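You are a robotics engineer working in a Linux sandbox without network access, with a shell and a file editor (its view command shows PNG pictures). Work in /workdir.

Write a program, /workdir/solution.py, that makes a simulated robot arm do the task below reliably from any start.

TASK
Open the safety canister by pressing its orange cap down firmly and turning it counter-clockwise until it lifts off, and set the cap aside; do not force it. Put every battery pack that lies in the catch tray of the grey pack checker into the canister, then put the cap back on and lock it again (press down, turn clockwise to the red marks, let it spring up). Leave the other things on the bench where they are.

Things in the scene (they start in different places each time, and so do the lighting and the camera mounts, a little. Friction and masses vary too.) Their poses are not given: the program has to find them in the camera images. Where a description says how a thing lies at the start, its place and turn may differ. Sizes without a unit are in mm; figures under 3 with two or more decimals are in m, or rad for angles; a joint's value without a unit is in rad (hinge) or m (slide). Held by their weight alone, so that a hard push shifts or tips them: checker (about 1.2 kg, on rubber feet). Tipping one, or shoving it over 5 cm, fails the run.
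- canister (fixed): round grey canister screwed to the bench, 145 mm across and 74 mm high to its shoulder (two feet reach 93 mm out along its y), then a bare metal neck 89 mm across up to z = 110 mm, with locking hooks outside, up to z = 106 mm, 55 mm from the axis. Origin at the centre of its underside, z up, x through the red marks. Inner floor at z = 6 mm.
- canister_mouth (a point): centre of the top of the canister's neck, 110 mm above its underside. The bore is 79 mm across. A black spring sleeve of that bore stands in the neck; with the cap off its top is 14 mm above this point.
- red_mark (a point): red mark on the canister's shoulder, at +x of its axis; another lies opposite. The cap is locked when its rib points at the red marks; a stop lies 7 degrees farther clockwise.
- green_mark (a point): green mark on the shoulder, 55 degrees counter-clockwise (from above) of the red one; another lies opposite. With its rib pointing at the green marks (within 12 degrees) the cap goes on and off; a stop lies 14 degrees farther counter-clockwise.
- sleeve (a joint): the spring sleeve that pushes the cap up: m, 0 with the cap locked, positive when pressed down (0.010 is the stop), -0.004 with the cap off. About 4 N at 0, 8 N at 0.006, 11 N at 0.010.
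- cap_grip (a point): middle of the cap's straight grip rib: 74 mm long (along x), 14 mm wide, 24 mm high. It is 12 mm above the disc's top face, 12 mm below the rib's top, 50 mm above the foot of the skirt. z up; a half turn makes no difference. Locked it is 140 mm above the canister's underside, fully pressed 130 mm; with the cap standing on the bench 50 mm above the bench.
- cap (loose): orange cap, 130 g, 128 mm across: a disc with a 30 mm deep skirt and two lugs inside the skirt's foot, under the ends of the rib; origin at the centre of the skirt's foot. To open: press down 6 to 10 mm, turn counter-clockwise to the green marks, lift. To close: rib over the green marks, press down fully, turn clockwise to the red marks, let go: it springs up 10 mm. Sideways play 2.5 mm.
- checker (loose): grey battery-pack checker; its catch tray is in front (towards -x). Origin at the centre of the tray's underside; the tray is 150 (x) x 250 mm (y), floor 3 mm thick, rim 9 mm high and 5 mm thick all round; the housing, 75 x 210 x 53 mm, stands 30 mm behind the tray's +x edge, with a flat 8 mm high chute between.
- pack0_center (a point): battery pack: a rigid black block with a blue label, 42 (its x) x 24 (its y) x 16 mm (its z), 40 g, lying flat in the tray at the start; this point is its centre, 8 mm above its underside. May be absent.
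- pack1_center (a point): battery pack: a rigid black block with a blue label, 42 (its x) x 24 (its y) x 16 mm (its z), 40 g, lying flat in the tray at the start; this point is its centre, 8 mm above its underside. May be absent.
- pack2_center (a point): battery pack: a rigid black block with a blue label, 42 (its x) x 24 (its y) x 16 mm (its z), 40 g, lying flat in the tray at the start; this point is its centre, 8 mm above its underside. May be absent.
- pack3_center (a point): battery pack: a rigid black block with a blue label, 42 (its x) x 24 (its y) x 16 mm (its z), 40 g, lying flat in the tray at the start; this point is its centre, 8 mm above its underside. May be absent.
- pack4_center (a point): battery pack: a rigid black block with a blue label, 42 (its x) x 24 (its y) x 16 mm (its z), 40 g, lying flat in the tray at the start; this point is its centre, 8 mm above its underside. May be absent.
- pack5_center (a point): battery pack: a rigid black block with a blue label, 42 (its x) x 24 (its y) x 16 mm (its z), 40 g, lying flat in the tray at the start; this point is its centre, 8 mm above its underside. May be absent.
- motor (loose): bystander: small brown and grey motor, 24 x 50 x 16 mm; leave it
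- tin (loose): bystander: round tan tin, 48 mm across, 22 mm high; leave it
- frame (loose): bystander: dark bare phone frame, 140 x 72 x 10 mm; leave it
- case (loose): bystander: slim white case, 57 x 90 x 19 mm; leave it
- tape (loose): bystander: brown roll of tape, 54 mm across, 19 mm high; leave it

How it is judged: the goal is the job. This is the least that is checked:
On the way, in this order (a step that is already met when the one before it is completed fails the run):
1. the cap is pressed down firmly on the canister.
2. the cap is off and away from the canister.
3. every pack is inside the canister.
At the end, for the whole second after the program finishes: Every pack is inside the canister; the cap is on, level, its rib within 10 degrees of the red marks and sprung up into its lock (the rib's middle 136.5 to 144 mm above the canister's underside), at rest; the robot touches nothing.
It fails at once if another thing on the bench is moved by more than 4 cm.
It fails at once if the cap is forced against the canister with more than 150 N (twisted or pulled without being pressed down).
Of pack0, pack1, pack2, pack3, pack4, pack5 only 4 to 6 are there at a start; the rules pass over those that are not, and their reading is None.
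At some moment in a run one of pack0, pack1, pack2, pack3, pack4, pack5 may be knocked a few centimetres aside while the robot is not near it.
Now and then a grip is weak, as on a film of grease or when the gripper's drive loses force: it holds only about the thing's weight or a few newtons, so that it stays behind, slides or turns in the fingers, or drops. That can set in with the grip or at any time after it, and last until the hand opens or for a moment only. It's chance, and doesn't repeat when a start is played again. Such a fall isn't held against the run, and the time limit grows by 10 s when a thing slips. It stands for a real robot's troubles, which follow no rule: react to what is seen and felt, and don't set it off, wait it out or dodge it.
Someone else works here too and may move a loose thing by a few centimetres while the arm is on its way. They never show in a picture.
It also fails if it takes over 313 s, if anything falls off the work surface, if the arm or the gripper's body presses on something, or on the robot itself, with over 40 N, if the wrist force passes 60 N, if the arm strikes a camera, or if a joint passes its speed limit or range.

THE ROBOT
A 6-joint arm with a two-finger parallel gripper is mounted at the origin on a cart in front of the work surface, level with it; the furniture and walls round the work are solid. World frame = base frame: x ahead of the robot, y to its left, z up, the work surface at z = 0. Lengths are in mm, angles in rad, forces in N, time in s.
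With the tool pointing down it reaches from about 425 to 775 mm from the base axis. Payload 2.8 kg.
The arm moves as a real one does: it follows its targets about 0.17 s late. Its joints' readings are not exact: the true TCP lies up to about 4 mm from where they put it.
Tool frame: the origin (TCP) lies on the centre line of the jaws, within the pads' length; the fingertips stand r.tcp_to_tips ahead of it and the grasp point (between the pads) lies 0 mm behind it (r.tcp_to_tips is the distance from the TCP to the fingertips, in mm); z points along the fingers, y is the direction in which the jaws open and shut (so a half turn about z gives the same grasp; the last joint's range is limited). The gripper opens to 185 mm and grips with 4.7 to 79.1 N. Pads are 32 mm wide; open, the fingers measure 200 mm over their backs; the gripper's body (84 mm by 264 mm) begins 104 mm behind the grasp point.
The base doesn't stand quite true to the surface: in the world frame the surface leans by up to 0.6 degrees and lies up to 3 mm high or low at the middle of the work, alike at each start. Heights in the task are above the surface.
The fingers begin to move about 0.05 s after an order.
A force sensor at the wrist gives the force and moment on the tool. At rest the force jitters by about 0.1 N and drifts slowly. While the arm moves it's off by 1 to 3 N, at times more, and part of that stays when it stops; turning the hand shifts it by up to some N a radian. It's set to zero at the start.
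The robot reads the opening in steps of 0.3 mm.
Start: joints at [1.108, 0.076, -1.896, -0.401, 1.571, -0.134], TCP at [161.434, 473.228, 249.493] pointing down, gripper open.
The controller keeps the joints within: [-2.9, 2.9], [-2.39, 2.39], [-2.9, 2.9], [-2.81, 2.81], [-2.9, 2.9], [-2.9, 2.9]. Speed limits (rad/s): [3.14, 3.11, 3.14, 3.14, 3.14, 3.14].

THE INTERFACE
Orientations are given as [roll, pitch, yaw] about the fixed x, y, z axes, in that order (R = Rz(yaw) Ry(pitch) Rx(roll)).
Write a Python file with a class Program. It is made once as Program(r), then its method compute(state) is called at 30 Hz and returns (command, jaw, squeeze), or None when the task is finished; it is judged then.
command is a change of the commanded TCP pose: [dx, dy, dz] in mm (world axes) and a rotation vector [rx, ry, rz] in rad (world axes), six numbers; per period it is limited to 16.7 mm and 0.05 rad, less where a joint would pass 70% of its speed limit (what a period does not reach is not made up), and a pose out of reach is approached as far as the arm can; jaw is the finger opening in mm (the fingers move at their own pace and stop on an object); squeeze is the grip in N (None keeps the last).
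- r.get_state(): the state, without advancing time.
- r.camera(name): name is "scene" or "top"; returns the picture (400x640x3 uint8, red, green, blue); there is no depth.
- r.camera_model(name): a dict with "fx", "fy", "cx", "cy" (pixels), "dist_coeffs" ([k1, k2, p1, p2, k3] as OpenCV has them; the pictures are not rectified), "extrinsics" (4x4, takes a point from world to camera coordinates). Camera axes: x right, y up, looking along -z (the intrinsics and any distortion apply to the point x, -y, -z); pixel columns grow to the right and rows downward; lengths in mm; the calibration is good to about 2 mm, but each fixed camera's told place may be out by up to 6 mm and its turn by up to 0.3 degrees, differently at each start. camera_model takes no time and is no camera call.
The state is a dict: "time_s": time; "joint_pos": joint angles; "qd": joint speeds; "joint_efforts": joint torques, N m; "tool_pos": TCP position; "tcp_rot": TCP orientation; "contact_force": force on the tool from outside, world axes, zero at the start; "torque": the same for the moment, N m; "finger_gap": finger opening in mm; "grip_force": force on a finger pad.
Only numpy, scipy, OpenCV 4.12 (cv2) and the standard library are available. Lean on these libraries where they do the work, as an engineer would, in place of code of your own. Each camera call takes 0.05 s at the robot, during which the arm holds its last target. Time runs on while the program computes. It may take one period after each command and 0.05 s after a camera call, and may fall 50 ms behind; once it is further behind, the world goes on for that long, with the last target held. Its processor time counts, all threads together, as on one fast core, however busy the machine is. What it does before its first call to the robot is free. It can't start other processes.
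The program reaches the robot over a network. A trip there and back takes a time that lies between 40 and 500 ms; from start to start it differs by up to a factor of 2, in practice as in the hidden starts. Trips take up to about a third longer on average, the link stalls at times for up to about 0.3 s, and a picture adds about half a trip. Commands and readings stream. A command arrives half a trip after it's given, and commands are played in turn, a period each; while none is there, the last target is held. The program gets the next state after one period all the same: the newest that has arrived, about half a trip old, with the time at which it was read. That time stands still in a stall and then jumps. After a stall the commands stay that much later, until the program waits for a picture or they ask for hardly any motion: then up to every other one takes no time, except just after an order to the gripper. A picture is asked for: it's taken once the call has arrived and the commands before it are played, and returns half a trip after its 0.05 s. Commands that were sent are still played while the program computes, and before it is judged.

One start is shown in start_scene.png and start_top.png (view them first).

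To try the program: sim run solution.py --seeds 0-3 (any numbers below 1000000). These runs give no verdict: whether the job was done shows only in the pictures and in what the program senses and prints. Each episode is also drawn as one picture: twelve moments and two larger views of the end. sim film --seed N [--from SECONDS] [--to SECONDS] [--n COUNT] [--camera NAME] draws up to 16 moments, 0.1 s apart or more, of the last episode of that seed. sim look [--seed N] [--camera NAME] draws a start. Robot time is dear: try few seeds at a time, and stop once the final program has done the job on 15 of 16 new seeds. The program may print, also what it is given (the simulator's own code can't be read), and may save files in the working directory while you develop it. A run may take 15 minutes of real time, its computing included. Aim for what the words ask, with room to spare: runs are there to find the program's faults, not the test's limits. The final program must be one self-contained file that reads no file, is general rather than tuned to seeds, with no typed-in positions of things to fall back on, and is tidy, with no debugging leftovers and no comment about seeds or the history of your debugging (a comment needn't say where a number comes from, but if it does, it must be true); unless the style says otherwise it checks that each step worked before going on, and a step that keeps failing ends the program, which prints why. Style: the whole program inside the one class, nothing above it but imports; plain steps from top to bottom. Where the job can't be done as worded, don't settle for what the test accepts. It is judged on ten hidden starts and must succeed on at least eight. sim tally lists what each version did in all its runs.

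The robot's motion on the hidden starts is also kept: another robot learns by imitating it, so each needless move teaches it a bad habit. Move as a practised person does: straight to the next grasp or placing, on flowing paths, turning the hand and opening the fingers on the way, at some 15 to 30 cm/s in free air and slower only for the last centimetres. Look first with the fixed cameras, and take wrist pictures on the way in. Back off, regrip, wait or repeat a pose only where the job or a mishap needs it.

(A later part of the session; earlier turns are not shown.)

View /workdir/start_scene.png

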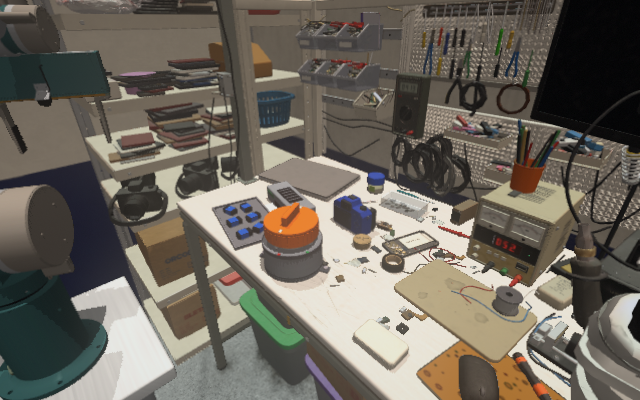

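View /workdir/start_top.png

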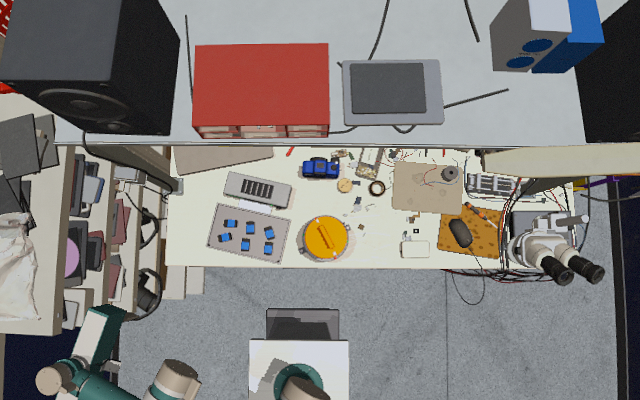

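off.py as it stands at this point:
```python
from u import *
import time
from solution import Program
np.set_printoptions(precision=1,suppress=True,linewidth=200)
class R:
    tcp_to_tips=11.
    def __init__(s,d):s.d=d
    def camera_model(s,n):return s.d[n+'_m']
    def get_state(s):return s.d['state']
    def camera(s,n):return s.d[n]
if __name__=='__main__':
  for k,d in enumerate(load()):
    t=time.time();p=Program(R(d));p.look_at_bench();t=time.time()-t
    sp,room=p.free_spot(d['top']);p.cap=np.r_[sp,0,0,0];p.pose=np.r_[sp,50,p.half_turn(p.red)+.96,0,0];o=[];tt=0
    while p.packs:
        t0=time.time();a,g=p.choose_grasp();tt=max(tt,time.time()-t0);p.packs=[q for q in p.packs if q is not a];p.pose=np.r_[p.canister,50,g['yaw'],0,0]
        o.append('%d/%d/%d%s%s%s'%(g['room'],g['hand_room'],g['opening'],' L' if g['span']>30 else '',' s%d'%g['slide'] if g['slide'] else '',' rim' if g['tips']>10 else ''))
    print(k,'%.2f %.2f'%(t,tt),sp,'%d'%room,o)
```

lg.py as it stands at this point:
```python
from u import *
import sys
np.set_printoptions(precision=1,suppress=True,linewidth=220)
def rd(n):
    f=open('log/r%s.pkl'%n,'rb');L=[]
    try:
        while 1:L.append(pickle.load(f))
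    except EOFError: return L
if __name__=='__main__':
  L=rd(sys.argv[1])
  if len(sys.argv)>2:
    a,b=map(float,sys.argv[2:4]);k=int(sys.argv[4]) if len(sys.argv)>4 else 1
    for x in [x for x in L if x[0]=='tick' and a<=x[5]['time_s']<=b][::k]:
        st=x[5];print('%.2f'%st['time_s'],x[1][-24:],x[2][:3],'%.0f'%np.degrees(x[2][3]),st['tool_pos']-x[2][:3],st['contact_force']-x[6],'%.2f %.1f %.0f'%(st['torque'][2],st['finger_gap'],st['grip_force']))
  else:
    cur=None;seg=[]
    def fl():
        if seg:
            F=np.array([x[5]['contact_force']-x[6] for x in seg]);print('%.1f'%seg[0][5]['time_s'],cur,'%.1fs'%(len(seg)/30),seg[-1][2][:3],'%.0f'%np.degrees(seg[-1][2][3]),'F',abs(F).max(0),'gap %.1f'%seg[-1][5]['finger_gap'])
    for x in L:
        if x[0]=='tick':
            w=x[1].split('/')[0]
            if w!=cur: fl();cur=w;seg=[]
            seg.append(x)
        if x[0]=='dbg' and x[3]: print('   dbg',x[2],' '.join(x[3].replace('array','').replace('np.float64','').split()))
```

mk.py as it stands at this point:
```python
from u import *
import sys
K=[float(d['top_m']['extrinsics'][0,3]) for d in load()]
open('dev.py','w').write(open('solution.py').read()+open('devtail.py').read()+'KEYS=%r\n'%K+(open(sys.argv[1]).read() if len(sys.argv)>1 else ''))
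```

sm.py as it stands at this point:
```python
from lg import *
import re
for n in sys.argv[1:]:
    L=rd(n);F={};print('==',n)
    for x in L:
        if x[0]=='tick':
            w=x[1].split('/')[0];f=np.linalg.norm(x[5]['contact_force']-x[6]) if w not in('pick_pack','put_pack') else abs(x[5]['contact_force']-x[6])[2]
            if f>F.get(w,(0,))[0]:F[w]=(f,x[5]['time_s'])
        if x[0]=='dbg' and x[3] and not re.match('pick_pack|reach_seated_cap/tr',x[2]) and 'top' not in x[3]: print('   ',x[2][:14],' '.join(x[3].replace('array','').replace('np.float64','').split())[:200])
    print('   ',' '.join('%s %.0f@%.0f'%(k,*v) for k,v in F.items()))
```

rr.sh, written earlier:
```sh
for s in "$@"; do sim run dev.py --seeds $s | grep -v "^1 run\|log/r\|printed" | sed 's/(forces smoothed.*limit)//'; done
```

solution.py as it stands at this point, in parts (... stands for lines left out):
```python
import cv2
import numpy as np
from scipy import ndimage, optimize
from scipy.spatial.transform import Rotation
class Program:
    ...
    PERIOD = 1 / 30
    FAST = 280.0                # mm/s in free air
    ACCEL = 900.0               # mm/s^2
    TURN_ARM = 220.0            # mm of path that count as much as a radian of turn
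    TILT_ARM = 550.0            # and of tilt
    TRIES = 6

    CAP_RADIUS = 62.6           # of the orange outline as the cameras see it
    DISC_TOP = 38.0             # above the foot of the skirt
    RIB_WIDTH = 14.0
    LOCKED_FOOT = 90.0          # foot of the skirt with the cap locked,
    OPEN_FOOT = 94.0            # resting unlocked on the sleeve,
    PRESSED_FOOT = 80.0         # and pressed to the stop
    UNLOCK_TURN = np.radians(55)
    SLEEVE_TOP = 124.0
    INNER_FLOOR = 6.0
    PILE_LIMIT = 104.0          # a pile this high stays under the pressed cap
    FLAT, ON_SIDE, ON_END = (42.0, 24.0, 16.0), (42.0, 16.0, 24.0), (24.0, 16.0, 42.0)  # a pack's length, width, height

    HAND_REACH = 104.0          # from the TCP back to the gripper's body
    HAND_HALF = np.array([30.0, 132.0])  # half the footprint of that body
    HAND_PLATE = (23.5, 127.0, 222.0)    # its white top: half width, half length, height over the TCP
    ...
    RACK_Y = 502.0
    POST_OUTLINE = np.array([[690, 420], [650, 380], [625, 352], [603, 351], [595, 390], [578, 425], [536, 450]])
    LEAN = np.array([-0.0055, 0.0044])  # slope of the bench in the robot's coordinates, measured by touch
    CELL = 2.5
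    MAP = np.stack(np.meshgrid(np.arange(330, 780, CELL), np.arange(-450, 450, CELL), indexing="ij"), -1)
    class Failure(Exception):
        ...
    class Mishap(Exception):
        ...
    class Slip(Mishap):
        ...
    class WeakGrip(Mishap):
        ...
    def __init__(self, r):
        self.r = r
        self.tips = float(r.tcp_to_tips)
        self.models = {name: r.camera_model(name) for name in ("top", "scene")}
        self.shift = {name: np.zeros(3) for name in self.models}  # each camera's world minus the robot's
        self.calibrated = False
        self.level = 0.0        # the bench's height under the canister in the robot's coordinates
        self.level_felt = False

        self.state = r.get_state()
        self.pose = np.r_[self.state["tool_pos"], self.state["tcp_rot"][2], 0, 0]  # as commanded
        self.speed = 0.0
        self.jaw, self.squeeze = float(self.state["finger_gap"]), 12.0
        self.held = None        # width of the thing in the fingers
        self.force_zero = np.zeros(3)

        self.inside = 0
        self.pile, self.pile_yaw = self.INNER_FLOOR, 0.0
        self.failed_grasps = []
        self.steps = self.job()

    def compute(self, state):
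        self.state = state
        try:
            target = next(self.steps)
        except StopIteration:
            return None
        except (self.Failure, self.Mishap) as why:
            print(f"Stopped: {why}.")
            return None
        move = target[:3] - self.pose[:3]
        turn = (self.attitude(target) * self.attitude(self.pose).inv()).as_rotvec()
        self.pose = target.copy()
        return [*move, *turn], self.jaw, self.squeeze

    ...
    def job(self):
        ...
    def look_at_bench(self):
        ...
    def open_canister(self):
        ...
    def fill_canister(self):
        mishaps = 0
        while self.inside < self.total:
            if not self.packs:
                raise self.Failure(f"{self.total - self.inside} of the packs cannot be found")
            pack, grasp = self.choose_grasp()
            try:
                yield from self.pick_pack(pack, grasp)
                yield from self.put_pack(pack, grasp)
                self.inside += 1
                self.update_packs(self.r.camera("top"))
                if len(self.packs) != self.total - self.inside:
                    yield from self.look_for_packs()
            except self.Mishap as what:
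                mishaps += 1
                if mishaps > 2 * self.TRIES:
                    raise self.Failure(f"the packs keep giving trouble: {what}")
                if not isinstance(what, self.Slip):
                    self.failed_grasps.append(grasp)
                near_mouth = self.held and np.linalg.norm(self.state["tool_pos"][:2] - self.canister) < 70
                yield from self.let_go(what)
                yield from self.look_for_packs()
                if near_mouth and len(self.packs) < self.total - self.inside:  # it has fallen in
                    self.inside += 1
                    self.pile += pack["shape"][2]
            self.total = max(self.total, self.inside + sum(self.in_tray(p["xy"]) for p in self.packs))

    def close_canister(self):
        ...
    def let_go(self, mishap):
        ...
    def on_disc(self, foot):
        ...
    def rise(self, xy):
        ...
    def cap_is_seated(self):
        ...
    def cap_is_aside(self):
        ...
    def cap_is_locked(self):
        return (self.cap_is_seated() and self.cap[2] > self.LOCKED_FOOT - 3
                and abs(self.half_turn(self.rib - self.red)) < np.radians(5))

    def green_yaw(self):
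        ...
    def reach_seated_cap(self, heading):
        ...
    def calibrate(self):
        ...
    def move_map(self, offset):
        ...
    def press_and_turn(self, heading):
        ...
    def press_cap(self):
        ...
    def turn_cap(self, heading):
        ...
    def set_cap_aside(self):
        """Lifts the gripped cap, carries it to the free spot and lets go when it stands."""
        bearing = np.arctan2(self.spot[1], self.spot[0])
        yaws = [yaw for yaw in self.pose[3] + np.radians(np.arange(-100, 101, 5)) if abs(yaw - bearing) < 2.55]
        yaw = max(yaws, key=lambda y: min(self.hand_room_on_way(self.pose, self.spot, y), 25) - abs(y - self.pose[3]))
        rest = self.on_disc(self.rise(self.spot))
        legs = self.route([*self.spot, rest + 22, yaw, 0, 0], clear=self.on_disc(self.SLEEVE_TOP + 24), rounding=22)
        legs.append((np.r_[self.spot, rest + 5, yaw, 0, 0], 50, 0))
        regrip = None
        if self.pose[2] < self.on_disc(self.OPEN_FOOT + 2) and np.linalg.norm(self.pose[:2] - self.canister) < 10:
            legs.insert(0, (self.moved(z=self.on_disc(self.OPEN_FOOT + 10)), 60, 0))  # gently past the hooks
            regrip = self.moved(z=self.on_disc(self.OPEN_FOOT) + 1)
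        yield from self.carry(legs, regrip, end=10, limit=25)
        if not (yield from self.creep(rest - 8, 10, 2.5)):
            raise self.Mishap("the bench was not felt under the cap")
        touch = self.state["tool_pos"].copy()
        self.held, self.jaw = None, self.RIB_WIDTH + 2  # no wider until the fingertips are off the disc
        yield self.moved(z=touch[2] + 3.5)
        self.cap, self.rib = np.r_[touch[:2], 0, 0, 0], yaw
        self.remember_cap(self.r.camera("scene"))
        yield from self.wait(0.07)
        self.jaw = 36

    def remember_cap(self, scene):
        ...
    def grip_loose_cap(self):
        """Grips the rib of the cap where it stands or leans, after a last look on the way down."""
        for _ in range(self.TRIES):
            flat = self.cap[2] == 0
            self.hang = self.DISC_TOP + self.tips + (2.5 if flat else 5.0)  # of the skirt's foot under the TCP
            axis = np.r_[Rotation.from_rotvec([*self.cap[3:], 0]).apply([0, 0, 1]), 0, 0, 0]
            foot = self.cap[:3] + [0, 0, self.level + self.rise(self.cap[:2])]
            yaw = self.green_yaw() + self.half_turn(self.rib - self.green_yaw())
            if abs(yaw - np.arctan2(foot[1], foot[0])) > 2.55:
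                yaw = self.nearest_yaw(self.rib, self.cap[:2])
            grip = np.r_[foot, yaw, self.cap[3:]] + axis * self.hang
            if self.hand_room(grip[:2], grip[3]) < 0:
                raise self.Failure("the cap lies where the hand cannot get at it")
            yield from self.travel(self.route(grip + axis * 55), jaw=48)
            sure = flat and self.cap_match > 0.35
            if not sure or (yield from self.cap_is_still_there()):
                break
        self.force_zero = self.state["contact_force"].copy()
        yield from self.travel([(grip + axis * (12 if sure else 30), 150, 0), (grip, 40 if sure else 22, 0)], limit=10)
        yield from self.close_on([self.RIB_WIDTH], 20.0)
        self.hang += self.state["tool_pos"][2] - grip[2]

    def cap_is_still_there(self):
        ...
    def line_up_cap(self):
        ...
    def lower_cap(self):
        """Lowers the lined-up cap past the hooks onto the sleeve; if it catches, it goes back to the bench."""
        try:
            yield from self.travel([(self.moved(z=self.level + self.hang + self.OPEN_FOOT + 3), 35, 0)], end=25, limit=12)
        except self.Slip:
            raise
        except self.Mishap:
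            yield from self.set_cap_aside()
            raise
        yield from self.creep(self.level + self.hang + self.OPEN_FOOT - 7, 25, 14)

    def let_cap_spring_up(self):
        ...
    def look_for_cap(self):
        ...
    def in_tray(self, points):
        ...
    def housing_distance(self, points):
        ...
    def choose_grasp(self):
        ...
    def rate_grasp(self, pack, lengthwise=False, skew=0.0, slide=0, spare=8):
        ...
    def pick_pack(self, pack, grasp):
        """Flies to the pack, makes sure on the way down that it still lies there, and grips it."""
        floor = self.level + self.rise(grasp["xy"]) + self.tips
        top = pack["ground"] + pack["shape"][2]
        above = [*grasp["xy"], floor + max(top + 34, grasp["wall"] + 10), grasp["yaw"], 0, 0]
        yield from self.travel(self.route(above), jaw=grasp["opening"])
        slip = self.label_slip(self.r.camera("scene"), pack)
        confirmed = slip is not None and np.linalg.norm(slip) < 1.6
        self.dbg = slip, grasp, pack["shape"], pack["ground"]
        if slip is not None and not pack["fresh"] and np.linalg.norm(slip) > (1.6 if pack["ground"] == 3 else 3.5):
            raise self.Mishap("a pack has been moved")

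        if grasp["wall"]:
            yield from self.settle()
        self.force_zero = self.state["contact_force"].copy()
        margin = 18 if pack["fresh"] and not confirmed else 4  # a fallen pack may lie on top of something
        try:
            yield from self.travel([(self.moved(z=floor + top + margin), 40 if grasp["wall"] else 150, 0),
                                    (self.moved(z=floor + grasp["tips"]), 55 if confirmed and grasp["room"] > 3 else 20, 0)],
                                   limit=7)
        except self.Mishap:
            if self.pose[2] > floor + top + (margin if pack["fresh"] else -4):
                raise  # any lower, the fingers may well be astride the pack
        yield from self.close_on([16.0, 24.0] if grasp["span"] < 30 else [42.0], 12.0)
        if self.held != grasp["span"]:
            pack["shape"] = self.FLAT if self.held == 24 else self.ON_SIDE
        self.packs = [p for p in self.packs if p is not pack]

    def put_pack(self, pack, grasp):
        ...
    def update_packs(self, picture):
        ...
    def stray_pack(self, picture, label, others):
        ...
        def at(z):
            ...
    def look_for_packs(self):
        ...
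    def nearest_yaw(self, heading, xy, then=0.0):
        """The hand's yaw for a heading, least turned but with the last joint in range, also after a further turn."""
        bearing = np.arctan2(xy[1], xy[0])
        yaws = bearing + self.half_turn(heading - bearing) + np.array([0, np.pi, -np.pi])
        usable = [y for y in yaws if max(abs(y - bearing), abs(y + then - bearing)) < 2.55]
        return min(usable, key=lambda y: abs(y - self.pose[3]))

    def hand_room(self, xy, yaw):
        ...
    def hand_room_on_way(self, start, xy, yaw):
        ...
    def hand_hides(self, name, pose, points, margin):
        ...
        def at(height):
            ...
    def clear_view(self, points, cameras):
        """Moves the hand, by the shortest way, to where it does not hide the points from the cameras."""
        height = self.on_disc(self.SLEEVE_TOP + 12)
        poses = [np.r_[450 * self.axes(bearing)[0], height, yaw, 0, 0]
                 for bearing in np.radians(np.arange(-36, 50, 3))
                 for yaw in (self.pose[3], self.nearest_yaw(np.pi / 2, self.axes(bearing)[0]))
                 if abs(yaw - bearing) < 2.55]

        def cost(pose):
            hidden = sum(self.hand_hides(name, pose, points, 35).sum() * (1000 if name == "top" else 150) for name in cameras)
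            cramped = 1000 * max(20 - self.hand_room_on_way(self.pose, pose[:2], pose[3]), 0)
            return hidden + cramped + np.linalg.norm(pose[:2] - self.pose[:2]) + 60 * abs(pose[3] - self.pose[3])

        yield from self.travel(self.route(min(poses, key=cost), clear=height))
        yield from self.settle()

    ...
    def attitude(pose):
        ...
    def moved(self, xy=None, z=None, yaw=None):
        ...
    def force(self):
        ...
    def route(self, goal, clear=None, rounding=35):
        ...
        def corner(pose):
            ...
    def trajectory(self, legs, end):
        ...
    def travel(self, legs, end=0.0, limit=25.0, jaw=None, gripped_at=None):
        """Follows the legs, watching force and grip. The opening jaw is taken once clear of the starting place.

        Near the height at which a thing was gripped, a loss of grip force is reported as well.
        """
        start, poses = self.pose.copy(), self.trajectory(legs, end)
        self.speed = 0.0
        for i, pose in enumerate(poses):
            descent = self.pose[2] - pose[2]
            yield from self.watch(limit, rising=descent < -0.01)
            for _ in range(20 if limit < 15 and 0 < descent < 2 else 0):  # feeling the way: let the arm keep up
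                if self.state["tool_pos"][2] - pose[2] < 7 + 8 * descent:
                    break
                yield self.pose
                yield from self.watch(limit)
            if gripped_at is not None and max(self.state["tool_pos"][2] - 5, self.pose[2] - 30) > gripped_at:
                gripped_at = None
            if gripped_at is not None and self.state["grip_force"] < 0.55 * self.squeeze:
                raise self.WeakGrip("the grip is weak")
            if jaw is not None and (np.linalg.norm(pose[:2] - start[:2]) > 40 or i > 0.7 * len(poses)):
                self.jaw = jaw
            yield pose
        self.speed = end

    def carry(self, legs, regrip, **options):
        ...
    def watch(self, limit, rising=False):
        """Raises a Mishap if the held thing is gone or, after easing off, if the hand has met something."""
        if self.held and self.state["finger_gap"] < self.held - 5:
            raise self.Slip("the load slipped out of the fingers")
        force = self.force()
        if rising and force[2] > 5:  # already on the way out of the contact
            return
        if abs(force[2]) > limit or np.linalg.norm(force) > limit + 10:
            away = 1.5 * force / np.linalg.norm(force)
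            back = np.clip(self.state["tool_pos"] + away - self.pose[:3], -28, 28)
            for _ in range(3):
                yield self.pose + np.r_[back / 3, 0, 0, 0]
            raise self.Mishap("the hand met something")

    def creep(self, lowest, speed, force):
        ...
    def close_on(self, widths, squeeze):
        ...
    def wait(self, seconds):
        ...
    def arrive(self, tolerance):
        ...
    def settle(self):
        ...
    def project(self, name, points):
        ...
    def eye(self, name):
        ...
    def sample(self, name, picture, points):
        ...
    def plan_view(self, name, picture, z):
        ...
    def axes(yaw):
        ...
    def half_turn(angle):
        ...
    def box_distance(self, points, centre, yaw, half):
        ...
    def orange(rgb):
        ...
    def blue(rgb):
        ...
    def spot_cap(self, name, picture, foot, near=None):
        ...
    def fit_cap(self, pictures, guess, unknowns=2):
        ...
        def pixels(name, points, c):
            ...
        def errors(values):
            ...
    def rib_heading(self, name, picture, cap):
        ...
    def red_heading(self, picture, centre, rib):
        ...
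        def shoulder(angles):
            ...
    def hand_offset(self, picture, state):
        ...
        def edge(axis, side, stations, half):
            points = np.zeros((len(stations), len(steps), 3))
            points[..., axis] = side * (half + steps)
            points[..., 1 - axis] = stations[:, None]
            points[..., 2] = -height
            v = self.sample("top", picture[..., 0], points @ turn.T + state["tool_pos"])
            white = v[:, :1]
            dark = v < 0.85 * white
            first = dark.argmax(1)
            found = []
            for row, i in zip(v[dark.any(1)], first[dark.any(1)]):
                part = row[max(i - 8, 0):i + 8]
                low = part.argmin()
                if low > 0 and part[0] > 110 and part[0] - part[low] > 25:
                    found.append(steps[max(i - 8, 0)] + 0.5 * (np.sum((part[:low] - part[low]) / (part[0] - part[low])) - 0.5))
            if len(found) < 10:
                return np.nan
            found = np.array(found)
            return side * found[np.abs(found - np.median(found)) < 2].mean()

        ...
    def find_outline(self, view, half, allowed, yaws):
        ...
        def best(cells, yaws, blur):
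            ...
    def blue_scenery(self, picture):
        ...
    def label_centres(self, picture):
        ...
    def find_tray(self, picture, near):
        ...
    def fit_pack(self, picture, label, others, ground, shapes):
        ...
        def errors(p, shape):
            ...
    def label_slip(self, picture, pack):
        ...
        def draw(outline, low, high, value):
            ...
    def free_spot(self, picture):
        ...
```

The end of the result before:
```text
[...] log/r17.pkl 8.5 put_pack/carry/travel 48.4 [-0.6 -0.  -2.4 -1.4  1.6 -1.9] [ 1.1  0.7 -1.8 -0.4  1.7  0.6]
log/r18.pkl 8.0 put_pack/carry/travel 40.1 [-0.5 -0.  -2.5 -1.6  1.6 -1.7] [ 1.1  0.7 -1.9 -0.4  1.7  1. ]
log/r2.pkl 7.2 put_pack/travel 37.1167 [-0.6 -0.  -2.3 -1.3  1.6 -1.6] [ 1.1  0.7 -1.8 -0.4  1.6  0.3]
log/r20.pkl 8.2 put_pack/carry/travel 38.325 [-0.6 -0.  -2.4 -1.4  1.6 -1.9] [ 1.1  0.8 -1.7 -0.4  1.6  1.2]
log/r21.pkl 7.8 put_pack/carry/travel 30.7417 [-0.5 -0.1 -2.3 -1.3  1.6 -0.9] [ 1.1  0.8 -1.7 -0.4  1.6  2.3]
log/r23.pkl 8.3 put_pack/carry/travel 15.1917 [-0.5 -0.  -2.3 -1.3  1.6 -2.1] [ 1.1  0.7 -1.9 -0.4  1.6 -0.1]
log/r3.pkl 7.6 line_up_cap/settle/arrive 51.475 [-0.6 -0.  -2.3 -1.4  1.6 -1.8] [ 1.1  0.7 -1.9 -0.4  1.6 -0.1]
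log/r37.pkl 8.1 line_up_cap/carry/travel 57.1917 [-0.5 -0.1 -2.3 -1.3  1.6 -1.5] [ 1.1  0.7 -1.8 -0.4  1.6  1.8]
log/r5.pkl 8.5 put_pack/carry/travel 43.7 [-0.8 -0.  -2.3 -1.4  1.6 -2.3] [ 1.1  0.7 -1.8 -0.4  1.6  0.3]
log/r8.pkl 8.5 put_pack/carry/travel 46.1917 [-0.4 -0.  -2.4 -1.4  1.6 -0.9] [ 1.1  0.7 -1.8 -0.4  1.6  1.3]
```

```bash
cd /workdir && python3 - <<'E'
s=open('solution.py').read()
def rep(a,b):
    global s
    assert s.count(a)==1,a
    s=s.replace(a,b)
rep('''        """The hand's yaw for a heading, least turned but with the last joint in range, also after a further turn."""
        bearing = np.arctan2(xy[1], xy[0])
        yaws = bearing + self.half_turn(heading - bearing) + np.array([0, np.pi, -np.pi])
        usable = [y for y in yaws if max(abs(y - bearing), abs(y + then - bearing)) < 2.55]
        return min(usable, key=lambda y: abs(y - self.pose[3]))
''','''        """The hand's yaw for a heading, least turned but usable at the place, also after a further turn."""
        yaws = self.half_turn(heading) + np.array([0, np.pi, -np.pi])
        usable = [yaw for yaw in yaws if self.yaw_is_usable(yaw, xy) and self.yaw_is_usable(yaw + then, xy)]
        return min(usable, key=lambda yaw: abs(yaw - self.pose[3]))

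    def yaw_is_usable(self, yaw, xy):
        """Whether the last joint stays in range with this yaw, at a place and on the way from it to the canister."""
        return all(abs(yaw - np.arctan2(y, x)) < 2.55 for x, y in (xy, self.canister))
''')
rep('''        bearing = np.arctan2(self.spot[1], self.spot[0])
        yaws = [yaw for yaw in self.pose[3] + np.radians(np.arange(-100, 101, 5)) if abs(yaw - bearing) < 2.55]
''','''        yaws = [yaw for yaw in self.pose[3] + np.radians(np.arange(-100, 101, 5)) if self.yaw_is_usable(yaw, self.spot)]
''')
rep('''            if abs(yaw - np.arctan2(foot[1], foot[0])) > 2.55:
''','''            if not self.yaw_is_usable(yaw, foot[:2]):
''')
rep('''                 if abs(yaw - bearing) < 2.55]
''','''                 if self.yaw_is_usable(yaw, self.axes(bearing)[0])]
''')
rep('''        self.speed = 0.0
        self.jaw, self.squeeze = float''','''        self.trail = [self.pose[:3].copy()]  # the positions commanded lately
        self.speed = 0.0
        self.jaw, self.squeeze = float''')
rep('''        self.pose = target.copy()
''','''        self.pose = target.copy()
        self.trail = self.trail[-60:] + [target[:3].copy()]
''')
rep('''        """Raises a Mishap if the held thing is gone or, after easing off, if the hand has met something."""
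''','''        """Raises a Mishap if the held thing is gone, the arm has left its path or the hand has met something."""
''')
rep('''            raise self.Slip("the load slipped out of the fingers")
''','''            raise self.Slip("the load slipped out of the fingers")
        if np.linalg.norm(np.array(self.trail) - self.state["tool_pos"], axis=1).min() > 18:
            yield from self.settle()
            self.pose[:3] = self.state["tool_pos"]
            self.pose[3] += self.half_turn(self.state["tcp_rot"][2] - self.pose[3])
            self.trail = [self.pose[:3].copy()]
            raise self.Mishap("the arm could not follow its path")
''')
rep('''            hidden = sum(self.hand_hides(name, pose, points, 35).sum() * (1000 if name == "top" else 150) for name in cameras)
''','''            hidden = sum(self.hand_hides(name, pose, points, 35).sum() * (1000 if name == "top" else 150)
                         for name in cameras)
''')
rep('''                    found.append(steps[max(i - 8, 0)] + 0.5 * (np.sum((part[:low] - part[low]) / (part[0] - part[low])) - 0.5))
''','''                    bright = np.sum((part[:low] - part[low]) / (part[0] - part[low]))
                    found.append(steps[max(i - 8, 0)] + 0.5 * (bright - 0.5))
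''')
rep('''bare,
                                 np.radians''','''bare,
                                            np.radians''')
open('solution.py','w').write(s)
E
awk 'length>120{print NR": "$0}' solution.py; python3 off.py | awk '{print $1}' | wc -l; python3 lg.py 14 33.5 38.2 8
```

```text
430:             yield from self.travel([(self.moved(z=self.level + self.hang + self.OPEN_FOOT + 3), 35, 0)], end=25, limit=12)
447:         fits = [self.fit_cap({"scene": scene}, [*self.canister, z])[0] for z in (self.LOCKED_FOOT, self.LOCKED_FOOT - 7)]
498:                 options += [self.rate_grasp(pack, skew=skew, slide=slide) for skew in (-0.28, 0.28) for slide in (0, -7, 7)]
561:                                     (self.moved(z=floor + grasp["tips"]), 55 if confirmed and grasp["room"] > 3 else 20, 0)],
1006:                 filled = np.clip((v - outside) / np.maximum(np.minimum(inside - outside, 250 if reach < 4 else 80), 1), 0, 1)
1152:         blue = np.clip(((rgb[..., 2] - red) / np.median((rgb[..., 2] - red)[own < 9]).clip(40) - 0.2) / 0.6, 0, 1)[weight]
1207:         expected = cv2.resize((drawing > 0).astype(np.float32), None, fx=1 / zoom, fy=1 / zoom, interpolation=cv2.INTER_AREA)
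40
33.52 pick_pack/close_on [504.9 271.8  20. ] 174 [-0.2  0.1 -1.2] [ 0.3  0.1 -0. ] 0.01 23.9 12
33.79 put_pack/carry/travel [504.9 271.8  52. ] 174 [ -0.2   0.1 -33.1] [ 0.2 -0.2 -0.3] 0.00 23.9 12
34.06 put_pack/carry/travel [505.2 270.1 125.7] 174 [ -4.9   0.1 -82.5] [ 0.2 -0.1 -0.7] 0.01 23.9 12
34.32 put_pack/carry/travel [511.7 222.5 173.6] 174 [ -9.8  48.1 -63.3] [-0.3  2.  -1.3] 0.02 23.9 12
34.59 put_pack/carry/travel [521.8 148.7 175.4] 174 [-14.2  90.4 -10.9] [-0.3  0.7  0.5] 0.00 23.9 12
34.86 put_pack/carry/travel [531.9  74.7 175.4] 174 [-13.5 102.5  -1.9] [ 0.  -0.1 -0.1] 0.01 23.9 12
35.12 put_pack/carry/travel [542.1   0.8 175.4] 174 [-17.1 123.2  -2.5] [-0.5 -0.9 -0.3] 0.02 23.9 12
35.38 put_pack/carry/travel [549.1 -50.4 157.1] 174 [-17.6 138.   16.4] [ 0.  -0.2 -0.5] 0.01 23.9 12
35.61 put_pack/carry/travel [549.4 -52.3 109.5] 174 [-10.  109.3  62.3] [-0.6 -0.9  0.8] 0.00 23.9 12
35.92 put_pack/carry/travel [549.4 -52.3  70. ] 174 [-3.8 97.3 56.6] [-0.7 -0.2 -0.1] 0.01 23.9 12
36.19 put_pack/carry/travel [549.4 -52.3  66.5] 174 [-4.3 97.1 15.7] [ 0.4 -0.1 -1. ] 0.03 23.9 12
36.44 put_pack/arrive [549.4 -52.3  56.4] 174 [-4.7 97.1 12.3] [-0.3  0.5  1. ] 0.01 23.9 12
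36.72 put_pack/arrive [549.4 -52.3  56.4] 174 [-6.9 97.1 -0.5] [ 0.4  0.1 -0.8] 0.02 23.9 12
36.98 put_pack/arrive [549.4 -52.3  56.4] 174 [-6.5 97.1 -1. ] [ 0.4 -0.1 -0.1] 0.02 23.9 12
37.26 put_pack/arrive [549.4 -52.3  56.4] 174 [-6.6 97.1 -1.2] [ 0.3 -0.3 -0.1] 0.02 23.9 12
37.52 put_pack/arrive [549.4 -52.3  56.4] 174 [-6.7 97.1 -1.5] [ 0.3 -0.3 -0. ] 0.02 23.9 12
37.77 put_pack/arrive [549.4 -52.3  56.4] 174 [-6.7 97.1 -1.5] [ 0.4 -0.3 -0.1] 0.02 23.9 12
38.05 _packs/clear_view/travel [549.4 -52.3  57.4] 174 [-6.7 97.1 -2.4] [ 0.5 -0.4 -0. ] 0.01 23.9 12
```

```bash
cd /workdir && python3 - <<'E'
s=open('solution.py').read()
def rep(a,b):
    global s
    assert s.count(a)==1,a
    s=s.replace(a,b)
rep('''        while self.inside < self.total:
''','''        while self.inside < self.total or any(self.in_tray(p["xy"]) or p["misfit"] < 40 for p in self.packs):
''')
rep('''            self.total = max(self.total, self.inside + sum(self.in_tray(p["xy"]) for p in self.packs))
''','')
rep("if len(self.packs) != self.total - self.inside:","if len(self.packs) != max(self.total - self.inside, 0):")
rep('''        try:
            yield from self.travel([(self.moved(z=self.level + self.hang + self.OPEN_FOOT + 3), 35, 0)], end=25, limit=12)
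''','''        seated = self.level + self.hang + self.OPEN_FOOT
        try:
            yield from self.travel([(self.moved(z=seated + 3), 35, 0)], end=25, limit=12)
''')
rep("self.creep(self.level + self.hang + self.OPEN_FOOT - 7, 25, 14)","self.creep(seated - 7, 25, 14)")
rep("[*self.canister, z])[0] for z in (self.LOCKED_FOOT, self.LOCKED_FOOT - 7)]","[*self.canister, self.LOCKED_FOOT - sunk])[0] for sunk in (0, 7)]")
rep('''skew=skew, slide=slide) for skew in''','''skew=skew, slide=slide)
                            for skew in''')
rep('''        try:
            yield from self.travel([(self.moved(z=floor + top + margin), 40 if grasp["wall"] else 150, 0),
                                    (self.moved(z=floor + grasp["tips"]), 55 if confirmed and grasp["room"] > 3 else 20, 0)],
                                   limit=7)
''','''        legs = [(self.moved(z=floor + top + margin), 40 if grasp["wall"] else 150, 0),
                (self.moved(z=floor + grasp["tips"]), 55 if confirmed and grasp["room"] > 3 else 20, 0)]
        try:
            yield from self.travel(legs, limit=7)
''')
rep('''                filled = np.clip((v - outside) / np.maximum(np.minimum(inside - outside, 250 if reach < 4 else 80), 1), 0, 1)
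''','''                filled = np.clip((v - outside) / np.clip(inside - outside, 1, 250 if reach < 4 else 80), 0, 1)
''')
rep('''        blue = np.clip(((rgb[..., 2] - red) / np.median((rgb[..., 2] - red)[own < 9]).clip(40) - 0.2) / 0.6, 0, 1)[weight]
''','''        blue = rgb[..., 2] - red
        blue = np.clip((blue / np.median(blue[own < 9]).clip(40) - 0.2) / 0.6, 0, 1)[weight]
''')
rep('''cv2.resize((drawing > 0).astype(np.float32), None, fx=1 / zoom, fy=1 / zoom, interpolation=cv2.INTER_AREA)''','''cv2.resize((drawing > 0).astype(np.float32), (2 * size, 2 * size), interpolation=cv2.INTER_AREA)''')
open('solution.py','w').write(s)
E
python3 mk.py inj2.py && bash rr.sh 14 && python3 sm.py 14 | tail -1
```

```text
seed 14: ran (82.33 s, 0.8 s of it while the program computed)
  peaks : {'wrist_N': 38.72, 'joint_speed': 0.42}; upsets: ['pack4 knocked at 49.1 s']
    /workdir/log/r14.pkl
    inject a 9.1083 [ 494.22 -131.32  195.13]
    At 9.5 s: the load slipped out of the fingers.
    inject pack belief
    At 21.4 s: a pack has been moved.
    inject b 61.2 [527.11 -83.55 193.59]
    At 61.7 s: the load slipped out of the fingers.
    At 74.5 s: the rib twisted in the fingers.
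    Done: 6 packs in the canister, cap locked.
seed 14 drawn, picture: /workdir/pics/film_67_14.png
    reach_seated_cap 6@6 press_and_turn 41@78 set_cap_aside 16@8 let_go 3@21 look_for_cap 3@10 pick_pack 4@45 put_pack 5@35 look_for_packs 3@23 grip_loose_cap 4@58 line_up_cap 16@69 lower_cap 3@72 let_cap_spring_up 16@79 end 1@81
```

```bash
cd /workdir && python3 lg.py 14 72.5 79.5 2
```

View /workdir/pics/film_67_14.png

```text
72.52 and_turn/press_cap/creep [549.  -51.8 138.9] 22 [0.1 0.5 2.8] [-2.7 -0.4  4.4] 0.09 13.8 20
72.58 and_turn/press_cap/creep [549.  -51.8 138.2] 22 [0.1 0.4 2.1] [ 1.  -1.2  2.2] -0.00 14.1 0
72.64 and_turn/press_cap/creep [549.  -51.8 137.5] 22 [0.2 0.3 1.5] [ 0.4 -1.2  3.8] 0.02 14.8 1
72.72 and_turn/press_cap/creep [549.  -51.8 136.9] 22 [0.2 0.2 1.4] [ 0.2 -1.7  4.2] 0.02 15.1 1
72.78 and_turn/press_cap/creep [549.  -51.8 136.2] 22 [0.2 0.2 1.8] [-0.4 -1.6  4.4] 0.01 15.1 2
72.85 and_turn/press_cap/creep [549.  -51.8 135.5] 22 [0.2 0.2 2. ] [-0.3 -1.7  4.5] 0.02 15.1 2
72.92 and_turn/press_cap/creep [549.  -51.8 134.9] 22 [0.2 0.2 2.1] [-0.3 -1.9  4.9] 0.01 15.1 2
72.98 and_turn/press_cap/creep [549.  -51.8 134.2] 22 [0.2 0.2 2.1] [-0.3 -1.6  5.7] 0.02 15.1 2
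73.04 and_turn/press_cap/creep [549.  -51.8 133.5] 22 [0.2 0.2 2.2] [ 0.  -1.7  6.2] 0.01 15.1 2
73.12 and_turn/press_cap/creep [549.  -51.8 132.9] 22 [0.2 0.2 2.1] [-0.4 -1.6  6.7] 0.01 15.1 3
73.17 and_turn/press_cap/creep [549.  -51.8 132.2] 22 [0.2 0.2 2.2] [-0.6 -1.5  7.1] 0.02 15.1 3
73.24 and_turn/press_cap/creep [549.  -51.8 131.5] 22 [0.2 0.2 2.2] [-0.7 -1.5  7.5] 0.02 15.1 3
73.32 and_turn/press_cap/creep [549.  -51.8 130.9] 22 [0.2 0.2 2.2] [-1.  -1.6  7.9] 0.01 15.1 3
73.38 and_turn/press_cap/creep [549.  -51.8 130.2] 22 [0.2 0.2 2.3] [-1.2 -1.3  8.2] 0.02 15.1 4
73.45 and_turn/press_cap/creep [549.  -51.8 129.5] 22 [0.2 0.2 2.2] [-1.9 -1.3  8.7] 0.03 15.1 4
73.51 and_turn/press_cap/creep [549.  -51.8 128.9] 22 [0.2 0.2 2.3] [-2.1 -1.1  9.1] 0.03 15.1 4
73.57 and_turn/press_cap/creep [549.  -51.8 128.2] 22 [0.2 0.2 2.4] [-2.2 -1.   9.5] 0.03 15.1 4
73.64 and_turn/press_cap/creep [549.  -51.8 127.5] 22 [0.2 0.2 2.4] [-2.5 -1.  10.3] 0.03 15.1 4
73.71 and_turn/press_cap/creep [549.  -51.8 126.9] 22 [0.2 0.2 2.4] [-2.9 -1.1 10.6] 0.03 15.1 5
73.78 press_and_turn/press_cap [549.  -51.8 130.1] 22 [ 0.4  0.2 -1.2] [-10.5  -0.1  21.3] 0.11 15.1 10
73.85 _and_turn/press_cap/wait [549.  -51.8 130.1] 22 [ 0.7  0.2 -1.2] [-10.2   0.6  22.1] 0.09 15.1 11
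73.91 _and_turn/press_cap/wait [549.  -51.8 130.1] 22 [ 1.1  0.1 -1.2] [-11.3   1.1  25.2] 0.07 15.1 12
73.98 press_and_turn/press_cap [549.  -51.8 130.1] 22 [ 1.4  0.1 -1.2] [-10.9   3.4  27.3] 0.05 14.8 13
74.05 press_and_turn/turn_cap [549.  -51.8 130.2] 22 [ 1.5  0.2 -1.3] [-2.  -0.  21.4] -0.10 13.8 61
74.12 press_and_turn/turn_cap [549.  -51.8 130.3] 21 [ 1.5  0.2 -1.5] [-2.  -0.3 21.2] -0.09 13.8 61
74.17 press_and_turn/turn_cap [549.  -51.8 130.5] 19 [ 1.5  0.2 -1.6] [-1.9 -0.2 21.2] -0.09 13.8 61
74.25 press_and_turn/turn_cap [548.9 -51.8 130.6] 16 [ 1.5  0.2 -1.7] [-0.9  1.1 20.8] -0.02 14.1 14
74.32 press_and_turn/turn_cap [548.9 -51.8 130.7] 13 [ 1.5  0.2 -1.8] [-0.3  0.5 22.6] 0.04 14.4 11
74.38 press_and_turn/turn_cap [548.9 -51.8 130.9] 9 [ 1.5  0.2 -2. ] [ 0.  -0.5 22.8] 0.03 14.8 11
74.44 press_and_turn/turn_cap [548.8 -51.8 131. ] 5 [ 1.4  0.2 -2.1] [ 0.2 -1.6 20.7] 0.03 15.4 10
74.52 ess_and_turn/let_go/wait [548.8 -51.8 131.1] 3 [ 1.3  0.2 -2.1] [ 0.3 -1.3 20. ] 0.03 17.1 10
74.58 ess_and_turn/let_go/wait [548.8 -51.8 131.1] 3 [ 1.2  0.2 -2.1] [ 0.8 -1.4 19.2] 0.03 18.4 10
74.64 press_and_turn/travel [548.8 -51.8 132.7] 3 [ 1.1  0.2 -3.8] [ 0.6 -1.6 19.2] 0.05 20.3 9
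74.71 press_and_turn/travel [548.8 -51.8 136.2] 3 [ 0.9  0.2 -7.3] [-0.4 -2.9 18.8] 0.35 22.0 12
74.78 press_and_turn/travel [548.8 -51.8 139.8] 3 [  0.9   0.3 -10.9] [-0.1 -1.6 18.2] 0.35 22.0 13
74.84 press_and_turn/travel [548.8 -51.8 143.4] 3 [  0.5  -1.1 -14.3] [ -0.4 -15.   16.6] 0.20 28.2 9
74.91 /reach_seated_cap/travel [548.8 -51.8 145.1] 3 [ -0.5  -1.9 -15.9] [ 2.  -8.3 10.1] 0.00 34.1 5
74.97 /reach_seated_cap/travel [548.8 -51.8 145.8] 5 [ -1.4  -1.2 -15.7] [ 3.4 -5.7  7.6] -0.05 35.4 4
75.04 /reach_seated_cap/travel [548.8 -51.7 147. ] 7 [ -1.7  -1.  -14.4] [ 2.5 -5.   6.7] -0.05 35.8 3
75.12 /reach_seated_cap/travel [548.9 -51.6 148.6] 11 [ -1.9  -0.7 -12.8] [ 1.5 -3.4  5.7] -0.02 36.1 2
75.18 /reach_seated_cap/travel [548.9 -51.5 150.4] 15 [ -2.2  -0.2 -12.5] [ 1.2 -1.9  4.1] -0.03 36.1 1
75.24 /reach_seated_cap/travel [548.9 -51.4 152. ] 18 [ -2.2   0.1 -12.4] [ 1.5 -0.2  3. ] -0.03 36.1 1
75.31 /reach_seated_cap/travel [548.9 -51.3 153. ] 21 [ -2.2   0.3 -12.1] [ 1.3 -0.6  2.2] -0.03 36.1 0
75.38 /reach_seated_cap/travel [548.9 -51.3 153.7] 22 [ -2.7   0.3 -11.5] [-0.  -0.9  0.1] 0.01 36.1 0
75.44 /reach_seated_cap/travel [548.9 -51.3 153.9] 22 [ -2.9   0.4 -10.6] [-0.2 -0.9  0.4] -0.00 36.1 0
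75.51 seated_cap/settle/arrive [548.9 -51.3 153.9] 22 [-2.8  0.4 -9. ] [ 0.3 -0.7  0.3] -0.01 38.0 0
75.58 seated_cap/settle/arrive [548.9 -51.3 153.9] 22 [-2.7  0.6 -7.6] [ 0.3 -0.   0.8] 0.01 46.9 0
75.64 seated_cap/settle/arrive [548.9 -51.3 153.9] 22 [-2.6  0.7 -6.6] [-0.  -0.7  1.1] 0.00 50.8 0
75.71 seated_cap/settle/arrive [548.9 -51.3 153.9] 22 [-2.6  0.7 -6. ] [-0.3 -0.2  1.1] 0.01 51.8 0
75.78 seated_cap/settle/arrive [548.9 -51.3 153.9] 22 [-2.4  0.7 -5.4] [-0.5 -0.3  0.7] 0.01 51.8 0
75.83 seated_cap/settle/arrive [548.9 -51.3 153.9] 22 [-1.9  0.6 -4.5] [-0.4 -0.2  0.8] 0.01 51.8 0
75.91 seated_cap/settle/arrive [548.9 -51.3 153.9] 22 [-1.3  0.6 -3.3] [-0.1 -0.2  1. ] 0.00 52.2 0
75.98 /reach_seated_cap/settle [548.9 -51.3 153.9] 22 [-0.8  0.6 -2.5] [-0.1 -0.3  1.2] 0.00 52.2 0
76.04 /reach_seated_cap/travel [548.9 -51.3 152.3] 22 [-0.7  0.5 -0.5] [ 0.1 -0.1  0.1] -0.00 52.2 0
76.10 /reach_seated_cap/travel [548.9 -51.3 148.8] 22 [-0.5  0.5  3.2] [ 0.1  0.1 -0.2] 0.01 52.2 0
76.18 /reach_seated_cap/travel [548.9 -51.3 145.9] 22 [-0.4  0.5  6.3] [-0.   0.2 -0. ] -0.00 52.2 0
76.24 n/reach_seated_cap/creep [548.9 -51.3 145.9] 22 [-0.4  0.5  6.3] [-0.1  0.3 -0.2] 0.01 52.2 0
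76.31 n/reach_seated_cap/creep [548.9 -51.3 145.9] 22 [0.1 0.4 6.6] [-0.5  0.3 -0.2] -0.01 52.2 0
76.38 n/reach_seated_cap/creep [548.9 -51.3 145.9] 22 [ 2.3 -0.1  6.7] [ 0.2 -0.2  0.8] -0.00 49.9 0
76.45 n/reach_seated_cap/creep [548.9 -51.3 144.9] 22 [1.9 0.  5.1] [0.  0.1 0.2] 0.01 40.3 0
76.51 n/reach_seated_cap/creep [548.9 -51.3 143.2] 22 [1.  0.2 4.5] [-0.5  0.2 -0.6] 0.01 30.2 0
76.58 n/reach_seated_cap/creep [548.9 -51.3 141.6] 22 [0.4 0.4 4.5] [-0.2  0.1 -0.3] -0.00 19.0 0
76.64 n/reach_seated_cap/creep [548.9 -51.3 139.9] 22 [0.4 0.5 5.6] [-1.   0.9  0.8] -0.00 16.4 1
76.71 n/reach_seated_cap/creep [548.9 -51.3 138.6] 22 [0.4 0.5 6.1] [-0.9  1.5  1.2] -0.01 15.7 1
76.78 n/reach_seated_cap/creep [548.9 -51.3 137. ] 22 [0.4 0.6 6.1] [-0.7  1.8  2.5] -0.02 15.4 1
76.84 n/reach_seated_cap/creep [548.9 -51.3 135.5] 22 [0.3 0.7 6. ] [-0.5  0.8  0.9] -0.01 15.4 0
76.92 n/reach_seated_cap/creep [548.9 -51.3 133.9] 22 [0.3 0.7 5.7] [0.2 0.6 2.2] -0.01 15.4 2
76.97 n/reach_seated_cap/creep [548.9 -51.3 132.2] 22 [0.3 0.7 6. ] [0.4 0.5 3. ] -0.00 15.4 2
77.04 n/reach_seated_cap/creep [548.9 -51.3 130.8] 22 [0.3 0.7 6. ] [-0.5  1.1  3.9] -0.01 15.4 2
77.12 n/reach_seated_cap/creep [548.9 -51.3 129.3] 22 [0.3 0.7 5.8] [-1.1  1.5  5.4] -0.02 15.4 3
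77.18 and_turn/press_cap/creep [548.9 -51.3 129.3] 22 [0.3 0.7 4.2] [-1.8  1.2  6.2] -0.00 15.4 3
77.24 and_turn/press_cap/creep [548.9 -51.3 129.3] 22 [0.3 0.7 2.9] [-2.1  1.5  7.4] -0.01 15.4 4
77.32 and_turn/press_cap/creep [548.9 -51.3 128.6] 22 [0.3 0.7 1.9] [-2.8  3.   8.3] -0.08 15.4 6
77.38 and_turn/press_cap/creep [548.9 -51.3 128. ] 22 [0.3 0.7 1.5] [-2.9  3.3  8.9] -0.08 15.4 6
77.45 and_turn/press_cap/creep [548.9 -51.3 127.3] 22 [0.3 0.7 1.7] [-3.6  3.1  9.3] -0.07 15.4 6
77.52 and_turn/press_cap/creep [548.9 -51.3 126.6] 22 [0.5 0.7 2.3] [-7.8  3.6 16.1] -0.01 15.4 8
77.58 press_and_turn/press_cap [548.9 -51.3 130.1] 22 [ 0.7  0.6 -1.2] [-9.2  3.1 18.6] 0.01 15.4 10
77.64 _and_turn/press_cap/wait [548.9 -51.3 130.1] 22 [ 1.1  0.5 -1.2] [-10.7   2.4  22.2] 0.03 15.4 12
77.70 _and_turn/press_cap/wait [548.9 -51.3 130.1] 22 [ 1.3  0.4 -1.3] [-18.7   2.5  31.8] 0.10 15.4 16
77.78 press_and_turn/turn_cap [548.9 -51.3 130.2] 22 [ 1.5  0.3 -1.3] [-1.7 -2.5 23.1] -0.33 14.1 52
77.84 press_and_turn/turn_cap [548.9 -51.3 130.3] 21 [ 1.5  0.3 -1.4] [-1.4 -2.9 22. ] -0.29 14.1 53
77.91 press_and_turn/turn_cap [548.9 -51.3 130.5] 20 [ 1.5  0.3 -1.6] [-1.5 -2.9 22.1] -0.29 14.1 53
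77.98 press_and_turn/turn_cap [548.9 -51.3 130.6] 17 [ 1.5  0.3 -1.7] [-1.4 -2.8 22.1] -0.28 14.1 53
78.05 press_and_turn/turn_cap [548.9 -51.3 130.8] 14 [ 1.6  0.4 -1.8] [ 1.9 -1.3 20.3] -0.29 14.1 54
78.12 press_and_turn/turn_cap [548.9 -51.3 130.9] 11 [ 1.5  0.4 -1.9] [ 1.9 -1.5 20.8] 0.29 13.8 55
78.17 press_and_turn/turn_cap [548.9 -51.3 131. ] 7 [ 1.3  0.4 -2.1] [ 0.4 -1.8 20.5] 0.35 13.8 55
78.24 press_and_turn/turn_cap [548.9 -51.3 131.1] 3 [ 1.1  0.4 -2.2] [-0.4 -1.8 20.5] 0.38 13.8 55
78.31 press_and_turn/turn_cap [548.9 -51.3 131.2] -2 [ 1.   0.5 -2.3] [-0.7 -1.4 19.5] 0.38 13.8 55
78.38 press_and_turn/turn_cap [548.9 -51.3 131.3] -6 [ 0.9  0.5 -2.3] [-0.3 -1.7 19.1] 0.38 13.8 55
78.45 press_and_turn/turn_cap [548.9 -51.3 131.3] -11 [ 0.8  0.5 -2.4] [-0.3 -1.  18.6] 0.38 13.8 55
78.51 press_and_turn/turn_cap [548.9 -51.3 131.4] -15 [ 0.7  0.5 -2.5] [-0.  -1.4 18.6] 0.38 13.8 57
78.58 press_and_turn/turn_cap [548.9 -51.3 131.5] -19 [ 0.6  0.6 -2.5] [-0.1 -1.5 17.3] 0.38 13.8 57
78.65 press_and_turn/turn_cap [548.9 -51.3 131.5] -23 [ 0.5  0.6 -2.6] [ 0.4 -1.4 17.4] 0.38 13.8 57
78.71 press_and_turn/turn_cap [548.9 -51.3 131.6] -26 [ 0.5  0.6 -2.6] [ 0.9 -1.  17. ] 0.38 13.8 57
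78.78 press_and_turn/turn_cap [548.9 -51.3 131.6] -29 [ 0.4  0.6 -2.7] [ 0.3 -1.3 17.5] 0.38 13.8 55
78.85 press_and_turn/turn_cap [548.9 -51.3 131.6] -31 [ 0.4  0.6 -2.7] [ 0.4 -1.  17.1] 0.36 13.8 55
78.91 press_and_turn/turn_cap [548.9 -51.3 131.7] -32 [ 0.3  0.6 -2.8] [ 0.4 -0.1 17.1] 0.36 13.8 55
78.97 press_and_turn/turn_cap [548.9 -51.3 131.7] -33 [ 0.3  0.6 -2.8] [ 0.5 -0.7 15.9] 0.32 13.8 55
79.04 press_and_turn/turn_cap [548.9 -51.3 131.7] -33 [ 0.3  0.6 -2.8] [ 0.6 -0.8 15.8] 0.31 13.8 54
79.11 press_and_turn/turn_cap [548.9 -51.3 131.7] -33 [ 0.3  0.6 -2.8] [ 0.9 -1.5 15.3] 0.32 13.8 55
79.18 press_and_turn/turn_cap [548.9 -51.3 131.7] -33 [ 0.3  0.6 -2.8] [ 0.9 -1.7 16. ] 0.31 13.8 53
79.25 let_cap_spring_up/travel [548.9 -51.3 133. ] -33 [ 0.3  0.6 -4. ] [ 1.1 -1.4 15.5] 0.31 13.8 53
79.32 let_cap_spring_up/travel [548.9 -51.3 135. ] -33 [ 0.3  0.6 -6.1] [ 1.5 -0.4 12. ] 0.03 13.8 31
79.38 let_cap_spring_up/travel [548.9 -51.3 137.5] -33 [ 0.3  0.7 -8.6] [ 2.7  1.3 13.7] 0.01 15.1 7
79.43 let_cap_spring_up/travel [548.9 -51.3 140. ] -33 [  0.2   0.7 -11. ] [ 3.6  0.  11.6] 0.00 16.1 6
79.50 let_cap_spring_up/travel [548.9 -51.3 142.4] -33 [ -0.1   0.7 -13.1] [ 6.  -1.4  8.4] -0.02 16.7 5
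```

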